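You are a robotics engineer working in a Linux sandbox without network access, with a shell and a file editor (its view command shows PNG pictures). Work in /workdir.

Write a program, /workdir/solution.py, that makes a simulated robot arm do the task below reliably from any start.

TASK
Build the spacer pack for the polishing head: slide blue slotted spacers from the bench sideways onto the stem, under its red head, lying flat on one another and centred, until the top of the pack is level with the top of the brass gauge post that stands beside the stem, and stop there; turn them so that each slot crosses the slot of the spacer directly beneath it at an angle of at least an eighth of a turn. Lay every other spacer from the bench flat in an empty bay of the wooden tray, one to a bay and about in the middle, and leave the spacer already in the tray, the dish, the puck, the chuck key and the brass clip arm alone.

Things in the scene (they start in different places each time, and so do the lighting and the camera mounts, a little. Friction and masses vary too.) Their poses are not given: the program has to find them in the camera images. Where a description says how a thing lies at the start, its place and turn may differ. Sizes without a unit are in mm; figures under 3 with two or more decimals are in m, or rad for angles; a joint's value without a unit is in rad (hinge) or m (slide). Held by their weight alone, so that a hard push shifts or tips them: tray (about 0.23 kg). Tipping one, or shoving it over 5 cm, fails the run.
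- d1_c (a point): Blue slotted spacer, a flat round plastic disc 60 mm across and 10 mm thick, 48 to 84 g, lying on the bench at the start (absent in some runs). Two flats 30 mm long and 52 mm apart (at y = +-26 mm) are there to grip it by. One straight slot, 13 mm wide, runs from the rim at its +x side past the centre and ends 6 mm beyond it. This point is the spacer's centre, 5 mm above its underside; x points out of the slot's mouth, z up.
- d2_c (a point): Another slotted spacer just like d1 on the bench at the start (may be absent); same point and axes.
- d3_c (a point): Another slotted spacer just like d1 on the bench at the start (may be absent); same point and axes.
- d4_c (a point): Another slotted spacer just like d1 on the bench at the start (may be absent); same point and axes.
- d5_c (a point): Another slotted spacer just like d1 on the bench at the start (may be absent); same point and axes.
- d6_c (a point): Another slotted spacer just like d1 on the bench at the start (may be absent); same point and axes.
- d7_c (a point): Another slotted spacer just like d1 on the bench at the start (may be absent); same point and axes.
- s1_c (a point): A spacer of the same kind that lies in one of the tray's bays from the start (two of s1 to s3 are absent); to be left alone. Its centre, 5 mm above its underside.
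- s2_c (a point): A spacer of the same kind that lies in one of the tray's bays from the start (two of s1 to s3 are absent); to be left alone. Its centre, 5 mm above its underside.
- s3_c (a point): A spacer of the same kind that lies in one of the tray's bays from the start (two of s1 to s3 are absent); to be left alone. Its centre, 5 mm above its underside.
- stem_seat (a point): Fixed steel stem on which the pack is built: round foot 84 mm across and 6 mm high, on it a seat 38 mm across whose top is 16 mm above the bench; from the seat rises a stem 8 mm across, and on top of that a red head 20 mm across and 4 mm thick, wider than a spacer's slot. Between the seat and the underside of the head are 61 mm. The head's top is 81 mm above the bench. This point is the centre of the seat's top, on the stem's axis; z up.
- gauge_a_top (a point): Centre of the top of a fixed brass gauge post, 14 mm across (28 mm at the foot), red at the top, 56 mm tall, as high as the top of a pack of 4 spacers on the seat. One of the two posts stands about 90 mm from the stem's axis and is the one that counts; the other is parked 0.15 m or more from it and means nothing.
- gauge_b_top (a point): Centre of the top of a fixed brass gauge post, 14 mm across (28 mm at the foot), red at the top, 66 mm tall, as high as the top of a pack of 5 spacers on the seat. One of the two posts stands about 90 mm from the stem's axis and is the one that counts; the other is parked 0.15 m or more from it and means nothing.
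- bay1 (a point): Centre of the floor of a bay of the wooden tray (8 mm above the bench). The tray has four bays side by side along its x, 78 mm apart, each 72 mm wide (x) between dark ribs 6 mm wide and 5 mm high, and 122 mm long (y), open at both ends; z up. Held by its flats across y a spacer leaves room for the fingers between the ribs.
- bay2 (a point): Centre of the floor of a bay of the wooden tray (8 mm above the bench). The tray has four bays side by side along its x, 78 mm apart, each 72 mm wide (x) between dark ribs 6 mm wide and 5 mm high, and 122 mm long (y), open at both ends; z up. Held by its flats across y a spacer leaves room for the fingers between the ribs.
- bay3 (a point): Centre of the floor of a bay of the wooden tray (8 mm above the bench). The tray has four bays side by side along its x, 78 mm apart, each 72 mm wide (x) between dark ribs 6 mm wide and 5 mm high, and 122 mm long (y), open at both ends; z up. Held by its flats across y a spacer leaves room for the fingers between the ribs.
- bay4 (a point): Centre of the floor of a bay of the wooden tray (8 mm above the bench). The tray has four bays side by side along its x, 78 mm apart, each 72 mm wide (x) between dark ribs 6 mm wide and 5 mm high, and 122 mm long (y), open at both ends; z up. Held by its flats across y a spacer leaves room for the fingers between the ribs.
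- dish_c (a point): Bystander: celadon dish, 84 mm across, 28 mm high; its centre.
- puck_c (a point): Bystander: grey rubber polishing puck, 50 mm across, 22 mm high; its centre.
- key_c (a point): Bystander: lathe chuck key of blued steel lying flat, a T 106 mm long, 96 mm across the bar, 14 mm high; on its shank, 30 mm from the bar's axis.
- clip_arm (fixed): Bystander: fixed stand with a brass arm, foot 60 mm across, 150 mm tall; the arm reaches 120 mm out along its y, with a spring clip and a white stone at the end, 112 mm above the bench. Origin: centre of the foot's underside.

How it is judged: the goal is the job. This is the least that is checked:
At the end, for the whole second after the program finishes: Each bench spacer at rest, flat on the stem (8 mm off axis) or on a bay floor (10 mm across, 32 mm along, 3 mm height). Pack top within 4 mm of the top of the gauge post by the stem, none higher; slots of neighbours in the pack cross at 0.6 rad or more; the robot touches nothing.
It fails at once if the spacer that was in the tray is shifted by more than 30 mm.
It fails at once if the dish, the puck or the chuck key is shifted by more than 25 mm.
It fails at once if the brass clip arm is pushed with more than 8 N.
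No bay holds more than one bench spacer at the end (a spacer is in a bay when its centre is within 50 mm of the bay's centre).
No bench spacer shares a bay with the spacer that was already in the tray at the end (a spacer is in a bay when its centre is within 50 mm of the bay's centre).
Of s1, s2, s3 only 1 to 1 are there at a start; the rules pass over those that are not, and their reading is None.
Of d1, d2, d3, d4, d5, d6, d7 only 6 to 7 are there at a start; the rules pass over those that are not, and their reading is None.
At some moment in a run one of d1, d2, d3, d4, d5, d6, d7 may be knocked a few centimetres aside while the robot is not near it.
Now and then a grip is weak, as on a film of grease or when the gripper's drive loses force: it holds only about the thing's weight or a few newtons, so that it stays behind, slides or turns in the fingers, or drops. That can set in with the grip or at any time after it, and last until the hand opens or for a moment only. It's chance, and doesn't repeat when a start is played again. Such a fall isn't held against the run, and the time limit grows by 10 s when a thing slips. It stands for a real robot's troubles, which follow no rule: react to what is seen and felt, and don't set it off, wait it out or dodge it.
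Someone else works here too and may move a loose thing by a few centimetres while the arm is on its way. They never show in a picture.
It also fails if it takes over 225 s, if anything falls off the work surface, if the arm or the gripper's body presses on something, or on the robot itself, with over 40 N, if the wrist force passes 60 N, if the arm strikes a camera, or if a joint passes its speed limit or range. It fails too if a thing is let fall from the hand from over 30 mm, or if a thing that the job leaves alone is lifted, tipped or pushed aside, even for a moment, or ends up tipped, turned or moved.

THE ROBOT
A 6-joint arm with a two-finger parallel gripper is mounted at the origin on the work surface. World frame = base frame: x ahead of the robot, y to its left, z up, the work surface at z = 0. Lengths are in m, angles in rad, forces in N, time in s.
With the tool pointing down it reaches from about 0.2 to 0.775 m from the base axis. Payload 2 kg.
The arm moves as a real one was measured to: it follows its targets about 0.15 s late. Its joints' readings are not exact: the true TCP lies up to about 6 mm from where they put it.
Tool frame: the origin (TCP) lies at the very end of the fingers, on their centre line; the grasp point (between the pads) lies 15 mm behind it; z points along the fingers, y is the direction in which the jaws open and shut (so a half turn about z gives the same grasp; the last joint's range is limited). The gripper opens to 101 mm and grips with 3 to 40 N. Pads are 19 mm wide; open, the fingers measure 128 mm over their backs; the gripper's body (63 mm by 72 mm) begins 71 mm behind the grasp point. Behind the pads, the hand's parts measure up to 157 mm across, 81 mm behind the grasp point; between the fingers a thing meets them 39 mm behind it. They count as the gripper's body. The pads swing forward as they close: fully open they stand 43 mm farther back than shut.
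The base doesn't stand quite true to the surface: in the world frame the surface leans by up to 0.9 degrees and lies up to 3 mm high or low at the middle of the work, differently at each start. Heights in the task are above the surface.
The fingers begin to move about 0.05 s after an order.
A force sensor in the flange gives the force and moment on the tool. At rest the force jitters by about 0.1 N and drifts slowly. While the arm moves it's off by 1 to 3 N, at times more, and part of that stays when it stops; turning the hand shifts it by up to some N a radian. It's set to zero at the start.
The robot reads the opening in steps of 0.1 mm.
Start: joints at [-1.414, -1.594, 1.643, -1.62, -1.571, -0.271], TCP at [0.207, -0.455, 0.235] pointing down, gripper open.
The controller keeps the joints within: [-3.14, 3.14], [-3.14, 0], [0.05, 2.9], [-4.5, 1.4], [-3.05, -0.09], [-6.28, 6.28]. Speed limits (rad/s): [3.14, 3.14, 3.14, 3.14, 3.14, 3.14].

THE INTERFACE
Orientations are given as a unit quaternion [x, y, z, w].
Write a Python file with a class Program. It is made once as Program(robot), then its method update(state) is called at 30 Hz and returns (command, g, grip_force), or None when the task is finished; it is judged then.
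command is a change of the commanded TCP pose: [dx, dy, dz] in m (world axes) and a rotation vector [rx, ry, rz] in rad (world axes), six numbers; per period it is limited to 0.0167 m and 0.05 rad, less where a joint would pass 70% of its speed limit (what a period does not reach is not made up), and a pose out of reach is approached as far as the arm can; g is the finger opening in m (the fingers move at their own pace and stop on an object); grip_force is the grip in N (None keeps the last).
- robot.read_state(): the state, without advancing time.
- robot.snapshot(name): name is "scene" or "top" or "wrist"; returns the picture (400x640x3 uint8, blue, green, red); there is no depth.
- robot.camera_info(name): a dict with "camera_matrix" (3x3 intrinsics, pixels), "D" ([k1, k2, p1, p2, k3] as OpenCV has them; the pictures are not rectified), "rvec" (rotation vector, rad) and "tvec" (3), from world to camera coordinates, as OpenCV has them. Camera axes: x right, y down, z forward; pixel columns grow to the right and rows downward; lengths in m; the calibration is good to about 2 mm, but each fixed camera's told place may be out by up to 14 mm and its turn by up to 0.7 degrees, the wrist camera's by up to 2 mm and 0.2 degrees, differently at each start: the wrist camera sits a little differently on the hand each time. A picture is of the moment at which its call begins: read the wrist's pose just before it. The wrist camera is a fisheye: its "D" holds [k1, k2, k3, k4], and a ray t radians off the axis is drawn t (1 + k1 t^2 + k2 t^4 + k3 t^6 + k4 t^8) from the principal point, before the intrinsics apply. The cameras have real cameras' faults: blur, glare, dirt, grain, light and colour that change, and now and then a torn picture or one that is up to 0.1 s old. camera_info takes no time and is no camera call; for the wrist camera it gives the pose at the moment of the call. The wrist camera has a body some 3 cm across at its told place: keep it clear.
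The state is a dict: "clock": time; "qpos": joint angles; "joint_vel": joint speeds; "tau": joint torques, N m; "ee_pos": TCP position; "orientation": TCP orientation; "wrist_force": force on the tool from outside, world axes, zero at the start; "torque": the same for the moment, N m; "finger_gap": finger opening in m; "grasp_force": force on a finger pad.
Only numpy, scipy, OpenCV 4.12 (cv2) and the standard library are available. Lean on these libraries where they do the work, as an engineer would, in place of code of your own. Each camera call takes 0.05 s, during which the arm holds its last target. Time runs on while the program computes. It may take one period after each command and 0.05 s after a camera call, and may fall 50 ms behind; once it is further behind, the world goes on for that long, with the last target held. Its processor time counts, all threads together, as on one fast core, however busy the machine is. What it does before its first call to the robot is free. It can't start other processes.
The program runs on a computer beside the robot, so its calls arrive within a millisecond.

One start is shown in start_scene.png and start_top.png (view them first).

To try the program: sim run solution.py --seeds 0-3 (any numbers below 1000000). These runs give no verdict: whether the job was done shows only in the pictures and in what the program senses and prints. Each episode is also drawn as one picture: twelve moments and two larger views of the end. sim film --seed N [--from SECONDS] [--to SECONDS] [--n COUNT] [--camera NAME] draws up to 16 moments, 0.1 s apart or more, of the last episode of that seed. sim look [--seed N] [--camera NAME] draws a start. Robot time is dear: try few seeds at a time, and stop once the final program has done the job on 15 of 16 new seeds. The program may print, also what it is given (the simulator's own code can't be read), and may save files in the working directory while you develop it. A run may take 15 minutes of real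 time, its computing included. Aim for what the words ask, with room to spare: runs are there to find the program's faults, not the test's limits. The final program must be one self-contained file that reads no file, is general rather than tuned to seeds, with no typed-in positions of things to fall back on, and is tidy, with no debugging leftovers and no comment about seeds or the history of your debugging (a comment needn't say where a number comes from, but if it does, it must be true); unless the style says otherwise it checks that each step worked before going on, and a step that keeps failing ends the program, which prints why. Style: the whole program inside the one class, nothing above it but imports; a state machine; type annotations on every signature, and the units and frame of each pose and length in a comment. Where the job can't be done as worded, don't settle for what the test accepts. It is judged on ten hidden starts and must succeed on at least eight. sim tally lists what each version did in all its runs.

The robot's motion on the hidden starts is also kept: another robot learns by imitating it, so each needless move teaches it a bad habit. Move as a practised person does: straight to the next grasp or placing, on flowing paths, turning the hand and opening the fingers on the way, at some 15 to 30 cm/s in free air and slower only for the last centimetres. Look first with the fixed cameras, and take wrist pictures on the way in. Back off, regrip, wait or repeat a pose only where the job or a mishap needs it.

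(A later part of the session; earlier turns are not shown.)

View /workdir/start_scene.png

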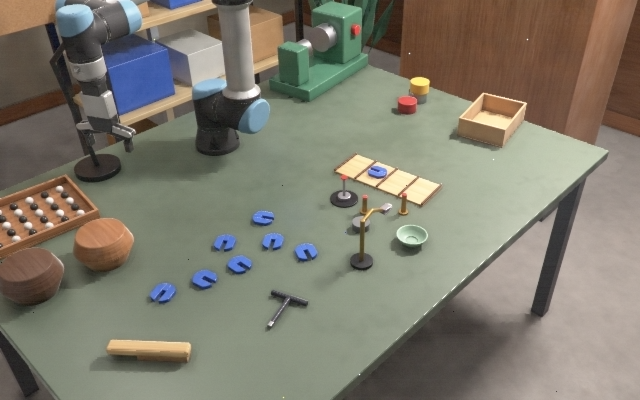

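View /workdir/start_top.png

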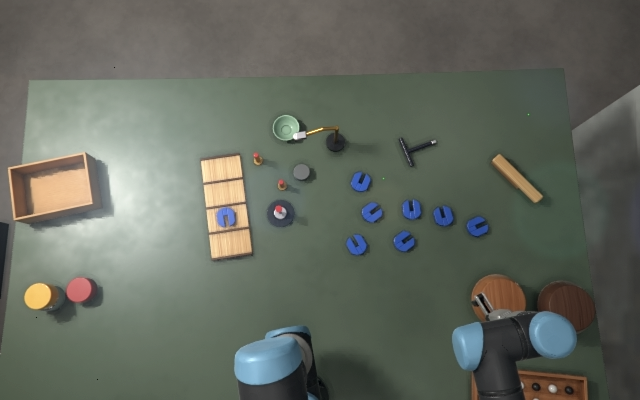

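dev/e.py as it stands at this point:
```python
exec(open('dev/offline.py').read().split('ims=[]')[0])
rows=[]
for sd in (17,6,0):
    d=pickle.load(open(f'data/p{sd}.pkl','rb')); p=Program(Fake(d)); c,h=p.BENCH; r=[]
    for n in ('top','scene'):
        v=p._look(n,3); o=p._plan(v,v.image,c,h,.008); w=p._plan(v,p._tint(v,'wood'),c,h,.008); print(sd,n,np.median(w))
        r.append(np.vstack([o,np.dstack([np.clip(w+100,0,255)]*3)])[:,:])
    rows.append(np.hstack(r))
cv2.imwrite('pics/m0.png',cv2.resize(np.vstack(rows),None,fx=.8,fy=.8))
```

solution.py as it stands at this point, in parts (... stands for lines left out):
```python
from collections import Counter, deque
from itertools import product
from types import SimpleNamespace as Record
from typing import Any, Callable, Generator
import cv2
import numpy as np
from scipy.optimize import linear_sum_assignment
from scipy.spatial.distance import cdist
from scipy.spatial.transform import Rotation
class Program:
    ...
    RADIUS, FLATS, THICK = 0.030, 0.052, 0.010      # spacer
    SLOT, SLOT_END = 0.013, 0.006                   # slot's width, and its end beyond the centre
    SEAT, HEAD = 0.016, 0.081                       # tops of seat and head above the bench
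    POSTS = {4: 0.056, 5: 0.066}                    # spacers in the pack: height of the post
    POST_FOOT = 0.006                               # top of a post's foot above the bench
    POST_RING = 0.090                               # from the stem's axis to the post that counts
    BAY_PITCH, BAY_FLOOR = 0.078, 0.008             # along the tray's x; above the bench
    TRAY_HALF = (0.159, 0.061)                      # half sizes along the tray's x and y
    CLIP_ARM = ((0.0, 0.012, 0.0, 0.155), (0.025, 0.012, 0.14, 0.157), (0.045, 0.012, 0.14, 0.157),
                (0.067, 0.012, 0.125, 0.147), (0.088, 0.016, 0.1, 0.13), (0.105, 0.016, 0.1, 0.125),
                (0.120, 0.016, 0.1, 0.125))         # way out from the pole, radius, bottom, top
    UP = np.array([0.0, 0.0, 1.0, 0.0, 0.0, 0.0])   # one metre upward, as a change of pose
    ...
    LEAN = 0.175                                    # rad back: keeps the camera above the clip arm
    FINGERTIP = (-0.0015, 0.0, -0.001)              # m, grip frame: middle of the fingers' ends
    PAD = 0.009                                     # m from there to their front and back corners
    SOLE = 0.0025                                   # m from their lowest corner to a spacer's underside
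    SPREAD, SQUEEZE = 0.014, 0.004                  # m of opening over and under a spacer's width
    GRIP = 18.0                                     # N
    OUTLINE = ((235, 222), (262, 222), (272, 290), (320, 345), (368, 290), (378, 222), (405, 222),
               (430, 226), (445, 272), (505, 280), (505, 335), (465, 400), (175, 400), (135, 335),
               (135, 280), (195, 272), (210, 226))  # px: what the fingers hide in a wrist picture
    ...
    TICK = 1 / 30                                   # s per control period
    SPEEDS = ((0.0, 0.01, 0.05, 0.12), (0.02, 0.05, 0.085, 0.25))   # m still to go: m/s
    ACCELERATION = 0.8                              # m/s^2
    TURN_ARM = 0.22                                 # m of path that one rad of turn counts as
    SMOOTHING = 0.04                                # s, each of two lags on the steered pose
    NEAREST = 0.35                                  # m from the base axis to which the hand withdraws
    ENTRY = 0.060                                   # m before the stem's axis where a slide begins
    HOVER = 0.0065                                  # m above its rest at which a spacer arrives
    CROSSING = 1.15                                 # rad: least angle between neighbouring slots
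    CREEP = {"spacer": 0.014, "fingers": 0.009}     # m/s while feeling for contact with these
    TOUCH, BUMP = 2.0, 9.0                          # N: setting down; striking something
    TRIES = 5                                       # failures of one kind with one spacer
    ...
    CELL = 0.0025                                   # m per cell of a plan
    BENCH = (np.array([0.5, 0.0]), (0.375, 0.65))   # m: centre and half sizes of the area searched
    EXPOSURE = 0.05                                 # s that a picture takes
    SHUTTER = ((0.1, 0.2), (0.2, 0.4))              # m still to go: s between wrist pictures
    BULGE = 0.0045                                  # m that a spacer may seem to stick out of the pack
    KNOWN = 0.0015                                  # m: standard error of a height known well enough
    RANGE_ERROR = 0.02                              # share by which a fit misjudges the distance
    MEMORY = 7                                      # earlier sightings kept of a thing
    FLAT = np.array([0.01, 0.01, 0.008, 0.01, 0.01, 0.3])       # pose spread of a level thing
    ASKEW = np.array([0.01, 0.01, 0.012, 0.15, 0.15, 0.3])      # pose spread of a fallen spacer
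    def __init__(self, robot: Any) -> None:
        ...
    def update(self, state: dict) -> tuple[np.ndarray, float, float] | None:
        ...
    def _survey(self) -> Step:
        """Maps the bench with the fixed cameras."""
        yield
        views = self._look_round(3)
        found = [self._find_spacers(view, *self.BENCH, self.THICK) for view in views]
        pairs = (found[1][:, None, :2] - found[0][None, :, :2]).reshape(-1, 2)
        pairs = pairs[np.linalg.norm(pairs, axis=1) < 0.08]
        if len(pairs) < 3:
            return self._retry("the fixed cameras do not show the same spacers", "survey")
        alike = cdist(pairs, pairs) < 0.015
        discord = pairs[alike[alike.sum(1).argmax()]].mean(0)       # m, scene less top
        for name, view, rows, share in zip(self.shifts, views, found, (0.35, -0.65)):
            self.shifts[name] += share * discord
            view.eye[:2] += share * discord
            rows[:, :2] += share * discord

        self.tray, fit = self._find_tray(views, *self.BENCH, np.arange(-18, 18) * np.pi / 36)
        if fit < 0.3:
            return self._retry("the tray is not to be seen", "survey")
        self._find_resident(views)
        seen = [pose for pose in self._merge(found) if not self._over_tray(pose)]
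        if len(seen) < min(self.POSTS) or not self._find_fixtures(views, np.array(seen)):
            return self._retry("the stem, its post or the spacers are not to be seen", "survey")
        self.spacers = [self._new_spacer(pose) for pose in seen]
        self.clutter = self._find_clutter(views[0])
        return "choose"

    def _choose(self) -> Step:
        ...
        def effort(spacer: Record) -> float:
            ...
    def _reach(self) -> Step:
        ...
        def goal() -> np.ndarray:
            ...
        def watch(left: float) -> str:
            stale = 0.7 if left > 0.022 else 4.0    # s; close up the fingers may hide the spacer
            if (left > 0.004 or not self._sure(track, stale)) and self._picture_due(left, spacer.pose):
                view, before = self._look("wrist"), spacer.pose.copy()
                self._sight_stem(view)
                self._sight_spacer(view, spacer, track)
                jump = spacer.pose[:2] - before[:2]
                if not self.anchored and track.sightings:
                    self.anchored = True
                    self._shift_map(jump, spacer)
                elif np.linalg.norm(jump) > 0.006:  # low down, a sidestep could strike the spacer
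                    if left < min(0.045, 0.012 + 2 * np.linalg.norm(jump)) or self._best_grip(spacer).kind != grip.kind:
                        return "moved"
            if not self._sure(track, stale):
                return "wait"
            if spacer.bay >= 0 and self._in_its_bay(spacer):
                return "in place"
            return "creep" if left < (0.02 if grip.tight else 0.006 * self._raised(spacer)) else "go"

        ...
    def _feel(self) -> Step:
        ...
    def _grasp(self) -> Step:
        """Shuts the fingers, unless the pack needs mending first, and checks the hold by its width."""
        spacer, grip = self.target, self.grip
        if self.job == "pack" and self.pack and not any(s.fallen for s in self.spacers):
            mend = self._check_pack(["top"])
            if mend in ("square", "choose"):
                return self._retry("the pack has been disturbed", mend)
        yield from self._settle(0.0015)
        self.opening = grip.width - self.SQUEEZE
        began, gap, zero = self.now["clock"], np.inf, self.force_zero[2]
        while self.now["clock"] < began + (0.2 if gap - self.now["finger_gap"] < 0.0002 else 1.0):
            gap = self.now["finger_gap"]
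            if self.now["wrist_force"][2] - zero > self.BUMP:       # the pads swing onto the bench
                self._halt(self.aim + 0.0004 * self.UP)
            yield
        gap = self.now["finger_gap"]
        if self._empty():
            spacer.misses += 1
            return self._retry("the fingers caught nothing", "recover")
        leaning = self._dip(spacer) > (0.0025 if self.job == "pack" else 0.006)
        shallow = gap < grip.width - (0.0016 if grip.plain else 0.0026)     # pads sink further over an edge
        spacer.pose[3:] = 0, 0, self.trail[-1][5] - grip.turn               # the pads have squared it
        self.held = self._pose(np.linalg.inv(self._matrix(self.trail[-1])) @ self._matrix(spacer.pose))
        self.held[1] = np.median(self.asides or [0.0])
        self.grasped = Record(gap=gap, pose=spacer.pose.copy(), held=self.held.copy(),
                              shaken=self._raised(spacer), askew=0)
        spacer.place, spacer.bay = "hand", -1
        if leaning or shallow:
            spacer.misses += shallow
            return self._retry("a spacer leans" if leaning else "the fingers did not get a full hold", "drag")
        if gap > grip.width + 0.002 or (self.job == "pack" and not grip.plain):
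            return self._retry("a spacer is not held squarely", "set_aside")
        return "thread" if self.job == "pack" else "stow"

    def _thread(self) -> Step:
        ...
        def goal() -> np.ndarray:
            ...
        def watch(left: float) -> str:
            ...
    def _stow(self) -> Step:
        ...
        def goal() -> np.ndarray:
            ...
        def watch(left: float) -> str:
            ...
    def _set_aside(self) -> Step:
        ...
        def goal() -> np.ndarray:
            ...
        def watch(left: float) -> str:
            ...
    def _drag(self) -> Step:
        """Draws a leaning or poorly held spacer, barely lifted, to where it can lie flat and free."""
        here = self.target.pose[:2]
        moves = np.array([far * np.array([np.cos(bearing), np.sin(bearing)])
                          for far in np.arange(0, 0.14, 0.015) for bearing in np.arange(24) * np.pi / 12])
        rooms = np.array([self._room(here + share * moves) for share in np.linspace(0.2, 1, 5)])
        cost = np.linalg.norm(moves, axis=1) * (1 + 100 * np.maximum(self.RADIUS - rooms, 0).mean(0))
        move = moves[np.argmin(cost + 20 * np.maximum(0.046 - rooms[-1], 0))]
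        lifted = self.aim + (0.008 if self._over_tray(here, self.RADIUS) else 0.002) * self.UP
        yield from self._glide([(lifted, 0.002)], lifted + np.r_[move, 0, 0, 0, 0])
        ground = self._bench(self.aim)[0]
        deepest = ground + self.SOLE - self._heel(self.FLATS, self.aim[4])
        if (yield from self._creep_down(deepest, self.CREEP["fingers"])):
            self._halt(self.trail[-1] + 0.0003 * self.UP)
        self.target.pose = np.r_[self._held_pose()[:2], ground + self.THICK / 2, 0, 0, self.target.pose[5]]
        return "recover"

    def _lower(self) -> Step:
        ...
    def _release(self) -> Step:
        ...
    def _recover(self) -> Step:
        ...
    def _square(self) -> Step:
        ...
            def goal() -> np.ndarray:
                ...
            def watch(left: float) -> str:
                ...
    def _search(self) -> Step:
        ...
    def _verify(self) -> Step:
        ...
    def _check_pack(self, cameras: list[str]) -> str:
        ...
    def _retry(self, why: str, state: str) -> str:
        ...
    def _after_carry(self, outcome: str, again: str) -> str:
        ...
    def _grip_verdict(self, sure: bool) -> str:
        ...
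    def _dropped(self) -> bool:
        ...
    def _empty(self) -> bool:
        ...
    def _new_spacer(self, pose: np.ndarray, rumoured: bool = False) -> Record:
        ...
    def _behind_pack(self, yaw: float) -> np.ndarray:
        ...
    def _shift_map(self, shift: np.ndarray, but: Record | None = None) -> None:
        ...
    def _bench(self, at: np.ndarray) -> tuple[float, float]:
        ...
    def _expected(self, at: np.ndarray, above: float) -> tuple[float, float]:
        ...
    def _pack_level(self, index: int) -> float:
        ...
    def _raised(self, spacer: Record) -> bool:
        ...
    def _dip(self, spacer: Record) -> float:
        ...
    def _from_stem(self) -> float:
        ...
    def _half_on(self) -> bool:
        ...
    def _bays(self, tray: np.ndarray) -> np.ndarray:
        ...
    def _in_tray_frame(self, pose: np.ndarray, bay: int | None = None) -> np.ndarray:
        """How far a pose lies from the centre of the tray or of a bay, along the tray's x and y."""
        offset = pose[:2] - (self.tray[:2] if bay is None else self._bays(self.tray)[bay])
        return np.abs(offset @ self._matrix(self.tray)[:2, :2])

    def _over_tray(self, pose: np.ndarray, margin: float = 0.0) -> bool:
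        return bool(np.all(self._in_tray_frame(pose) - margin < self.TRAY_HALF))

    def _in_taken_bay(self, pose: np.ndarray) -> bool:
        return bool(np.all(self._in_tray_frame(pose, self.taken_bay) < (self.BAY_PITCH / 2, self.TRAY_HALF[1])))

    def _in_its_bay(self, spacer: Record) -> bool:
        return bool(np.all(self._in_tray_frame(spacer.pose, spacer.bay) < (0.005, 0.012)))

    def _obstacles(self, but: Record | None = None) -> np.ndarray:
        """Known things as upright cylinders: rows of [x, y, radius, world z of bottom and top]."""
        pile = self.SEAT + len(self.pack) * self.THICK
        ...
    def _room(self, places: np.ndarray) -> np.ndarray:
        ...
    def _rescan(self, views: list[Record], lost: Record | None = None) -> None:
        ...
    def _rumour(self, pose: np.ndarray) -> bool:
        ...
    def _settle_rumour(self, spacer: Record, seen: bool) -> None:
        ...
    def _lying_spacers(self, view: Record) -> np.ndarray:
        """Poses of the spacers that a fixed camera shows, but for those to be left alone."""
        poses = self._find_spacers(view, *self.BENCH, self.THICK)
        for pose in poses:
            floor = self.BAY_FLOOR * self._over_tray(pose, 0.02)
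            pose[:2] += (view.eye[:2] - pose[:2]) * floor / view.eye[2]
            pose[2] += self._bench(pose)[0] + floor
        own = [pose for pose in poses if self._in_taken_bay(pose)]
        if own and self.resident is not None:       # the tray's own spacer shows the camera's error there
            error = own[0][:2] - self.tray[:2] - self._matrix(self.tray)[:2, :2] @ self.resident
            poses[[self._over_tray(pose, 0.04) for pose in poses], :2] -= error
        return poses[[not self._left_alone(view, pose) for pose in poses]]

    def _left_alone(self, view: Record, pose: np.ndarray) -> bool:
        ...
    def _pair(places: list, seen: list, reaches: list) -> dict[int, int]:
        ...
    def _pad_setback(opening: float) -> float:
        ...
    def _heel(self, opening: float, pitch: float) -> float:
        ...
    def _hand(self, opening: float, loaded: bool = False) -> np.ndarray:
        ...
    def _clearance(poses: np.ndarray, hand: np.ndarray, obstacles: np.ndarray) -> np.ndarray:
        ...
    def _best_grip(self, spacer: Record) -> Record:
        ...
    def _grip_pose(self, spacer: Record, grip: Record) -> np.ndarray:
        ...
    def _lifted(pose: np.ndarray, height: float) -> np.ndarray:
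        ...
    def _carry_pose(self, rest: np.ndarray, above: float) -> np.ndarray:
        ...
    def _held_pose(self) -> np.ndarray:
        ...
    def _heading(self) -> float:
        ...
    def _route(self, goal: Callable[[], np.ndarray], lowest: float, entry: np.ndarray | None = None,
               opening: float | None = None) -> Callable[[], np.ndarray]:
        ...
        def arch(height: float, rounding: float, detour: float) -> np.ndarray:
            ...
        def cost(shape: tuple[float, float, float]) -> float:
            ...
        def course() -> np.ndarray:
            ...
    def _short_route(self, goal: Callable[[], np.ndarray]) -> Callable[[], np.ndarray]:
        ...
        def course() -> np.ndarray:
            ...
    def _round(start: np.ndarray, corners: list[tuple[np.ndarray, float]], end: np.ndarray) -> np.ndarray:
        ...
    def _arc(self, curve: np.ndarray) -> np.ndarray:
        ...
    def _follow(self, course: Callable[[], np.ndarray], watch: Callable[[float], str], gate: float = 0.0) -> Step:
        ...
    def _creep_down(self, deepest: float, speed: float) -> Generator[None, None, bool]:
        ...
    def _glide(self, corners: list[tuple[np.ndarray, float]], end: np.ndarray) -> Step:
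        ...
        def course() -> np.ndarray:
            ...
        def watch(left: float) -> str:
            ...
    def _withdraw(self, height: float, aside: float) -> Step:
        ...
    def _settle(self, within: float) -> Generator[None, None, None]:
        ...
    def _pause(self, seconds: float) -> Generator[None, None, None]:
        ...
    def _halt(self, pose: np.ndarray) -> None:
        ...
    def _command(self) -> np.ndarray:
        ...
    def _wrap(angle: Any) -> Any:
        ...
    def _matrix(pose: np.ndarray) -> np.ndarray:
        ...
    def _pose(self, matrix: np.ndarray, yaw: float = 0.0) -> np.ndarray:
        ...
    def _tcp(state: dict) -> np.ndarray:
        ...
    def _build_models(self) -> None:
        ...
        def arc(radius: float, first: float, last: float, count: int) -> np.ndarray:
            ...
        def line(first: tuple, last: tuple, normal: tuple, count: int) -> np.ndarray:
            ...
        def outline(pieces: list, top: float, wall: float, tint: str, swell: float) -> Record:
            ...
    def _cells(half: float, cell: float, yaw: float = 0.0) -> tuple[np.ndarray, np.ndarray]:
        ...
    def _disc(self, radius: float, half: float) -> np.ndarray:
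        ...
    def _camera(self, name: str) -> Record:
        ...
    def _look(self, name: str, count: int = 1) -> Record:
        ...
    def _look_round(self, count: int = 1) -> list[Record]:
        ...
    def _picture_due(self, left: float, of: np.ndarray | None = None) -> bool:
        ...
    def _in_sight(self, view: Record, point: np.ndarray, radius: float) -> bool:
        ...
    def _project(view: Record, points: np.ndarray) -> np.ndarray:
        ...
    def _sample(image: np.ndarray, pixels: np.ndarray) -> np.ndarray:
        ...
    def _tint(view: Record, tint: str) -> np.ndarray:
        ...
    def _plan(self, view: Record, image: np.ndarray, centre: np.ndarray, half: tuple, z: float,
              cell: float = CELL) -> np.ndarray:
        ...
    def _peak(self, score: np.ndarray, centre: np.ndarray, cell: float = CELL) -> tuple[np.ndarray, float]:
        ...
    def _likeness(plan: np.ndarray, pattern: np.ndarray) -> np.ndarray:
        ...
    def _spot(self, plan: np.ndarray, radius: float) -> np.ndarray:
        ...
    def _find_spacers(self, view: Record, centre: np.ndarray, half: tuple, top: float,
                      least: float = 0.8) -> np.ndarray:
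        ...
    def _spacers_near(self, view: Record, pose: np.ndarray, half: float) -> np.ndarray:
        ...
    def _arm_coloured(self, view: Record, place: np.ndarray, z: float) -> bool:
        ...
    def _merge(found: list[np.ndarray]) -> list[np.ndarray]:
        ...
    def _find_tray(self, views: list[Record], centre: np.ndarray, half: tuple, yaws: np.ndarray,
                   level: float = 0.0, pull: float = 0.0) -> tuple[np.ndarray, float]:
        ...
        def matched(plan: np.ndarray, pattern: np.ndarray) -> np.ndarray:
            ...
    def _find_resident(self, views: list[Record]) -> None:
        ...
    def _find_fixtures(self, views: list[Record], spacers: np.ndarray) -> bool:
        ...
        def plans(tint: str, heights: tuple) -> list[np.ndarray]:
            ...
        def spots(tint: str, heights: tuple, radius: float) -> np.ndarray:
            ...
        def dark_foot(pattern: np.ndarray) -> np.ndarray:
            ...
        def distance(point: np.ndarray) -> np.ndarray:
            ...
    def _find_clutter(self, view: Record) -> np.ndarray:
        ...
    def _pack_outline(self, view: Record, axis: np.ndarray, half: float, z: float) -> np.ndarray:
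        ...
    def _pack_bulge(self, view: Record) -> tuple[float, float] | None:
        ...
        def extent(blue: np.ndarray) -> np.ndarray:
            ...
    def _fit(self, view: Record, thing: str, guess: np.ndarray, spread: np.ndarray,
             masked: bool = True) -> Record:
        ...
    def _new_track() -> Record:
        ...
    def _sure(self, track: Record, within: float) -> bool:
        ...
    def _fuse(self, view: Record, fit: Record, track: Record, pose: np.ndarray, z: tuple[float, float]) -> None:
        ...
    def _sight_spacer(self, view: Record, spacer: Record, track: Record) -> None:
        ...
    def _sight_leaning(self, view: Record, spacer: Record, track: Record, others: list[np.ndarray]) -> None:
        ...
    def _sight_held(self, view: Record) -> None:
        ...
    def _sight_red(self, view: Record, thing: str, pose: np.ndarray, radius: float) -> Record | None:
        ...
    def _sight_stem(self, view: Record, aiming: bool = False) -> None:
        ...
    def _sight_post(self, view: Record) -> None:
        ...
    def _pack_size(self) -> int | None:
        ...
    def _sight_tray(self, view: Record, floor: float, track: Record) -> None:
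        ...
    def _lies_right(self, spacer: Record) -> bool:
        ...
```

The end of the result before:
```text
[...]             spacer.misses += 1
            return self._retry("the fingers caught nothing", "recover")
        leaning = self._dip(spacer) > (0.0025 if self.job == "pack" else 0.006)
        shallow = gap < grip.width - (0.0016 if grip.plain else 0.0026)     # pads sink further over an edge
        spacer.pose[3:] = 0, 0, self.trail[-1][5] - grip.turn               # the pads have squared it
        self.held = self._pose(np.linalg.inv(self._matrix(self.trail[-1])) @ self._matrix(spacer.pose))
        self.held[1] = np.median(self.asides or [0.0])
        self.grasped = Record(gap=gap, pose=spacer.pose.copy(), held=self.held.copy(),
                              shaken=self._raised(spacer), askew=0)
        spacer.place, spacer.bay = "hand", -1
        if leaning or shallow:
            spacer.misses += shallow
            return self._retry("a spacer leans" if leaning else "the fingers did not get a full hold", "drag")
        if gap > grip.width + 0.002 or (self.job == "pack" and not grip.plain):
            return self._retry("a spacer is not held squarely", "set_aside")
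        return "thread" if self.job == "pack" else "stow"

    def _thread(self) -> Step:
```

```bash
cd /workdir && cat > /tmp/e.py <<'EOF'
exec(open('dev/ed.py').read())
rep('''        leaning = self._dip(spacer) > (0.0025 if self.job == "pack" else 0.006)
''','''        drags = self.failures["a spacer leans", id(spacer)]                 # glare can feign a slight lean
        leaning = self._dip(spacer) > 0.003 * (1 + drags + (self.job != "pack"))
''')
def doc(sig,text):
    global s
    i=s.index('    def '+sig+'('); j=s.index('\n',i)+1
    s=s[:j]+'        """'+text+'"""\n'+s[j:]
doc('_over_tray','Whether a pose lies over the tray, or within a margin of it.')
doc('_in_taken_bay',"Whether a pose lies in the bay of the tray's own spacer.")
doc('_in_its_bay','Whether a spacer lies about in the middle of the bay it was laid in.')
doc('_pause','Holds the aim for a time.')
doc('_wrap','An angle brought within half a turn of zero.')
doc('_matrix','The 4x4 matrix of a pose.')
doc('_disc','The plan of a disc in a square of this half size.')
doc('_sample',"An image's values at an array of [column, row] pixels.")
doc('_sure',"Whether a track's sightings have agreed within this many seconds.")
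save()
EOF
python3 /tmp/e.py; sim run solution.py --seeds 1000-1003
```

```text
seed 1000: ran (53.72 s, 0.35 s of it while the program computed)
  peaks (forces smoothed over 0.04 s; joint_speed as a share of its limit): {'wrist_N': 12.72, 'joint_speed': 0.35}; upsets: ['d1 was moved 30 mm at 1.6 s', 'd1 knocked at 46.1 s']
  printed:
    a spacer lies 0.031 m from where it was
    done: 5 on the stem, 1 in the tray
seed 1001: ran (51.0 s, 0.38 s of it while the program computed)
  peaks (forces smoothed over 0.04 s; joint_speed as a share of its limit): {'wrist_N': 18.67, 'joint_speed': 0.41}; upsets: ['d1 was moved 31 mm at 2.6 s', 'd4 knocked at 46.2 s']
  printed:
    a spacer lies 0.032 m from where it was
    done: 5 on the stem, 1 in the tray
seed 1002: stopped at 5.77 s: the force at the wrist passed 60 N (5.77 s, 0.42 s of it while the program computed)
  peaks (forces smoothed over 0.04 s; joint_speed as a share of its limit): {'wrist_N': 65.79, 'joint_speed': 0.5}
seed 1003: ran (51.07 s, 0.32 s of it while the program computed)
  peaks (forces smoothed over 0.04 s; joint_speed as a share of its limit): {'wrist_N': 13.83, 'joint_speed': 0.49}; upsets: ['d2 was moved 34 mm at 1.8 s', 'd4 knocked at 8.4 s']
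  printed:
    a spacer lies 0.033 m from where it was
    a spacer lies 0.068 m from where it was
    done: 4 on the stem, 2 in the tray
seed 1000 drawn, picture: /workdir/pics/film_59_1000.png
seed 1001 drawn, picture: /workdir/pics/film_59_1001.png
seed 1002 drawn, picture: /workdir/pics/film_59_1002.png
seed 1003 drawn, picture: /workdir/pics/film_59_1003.png
4 run
```

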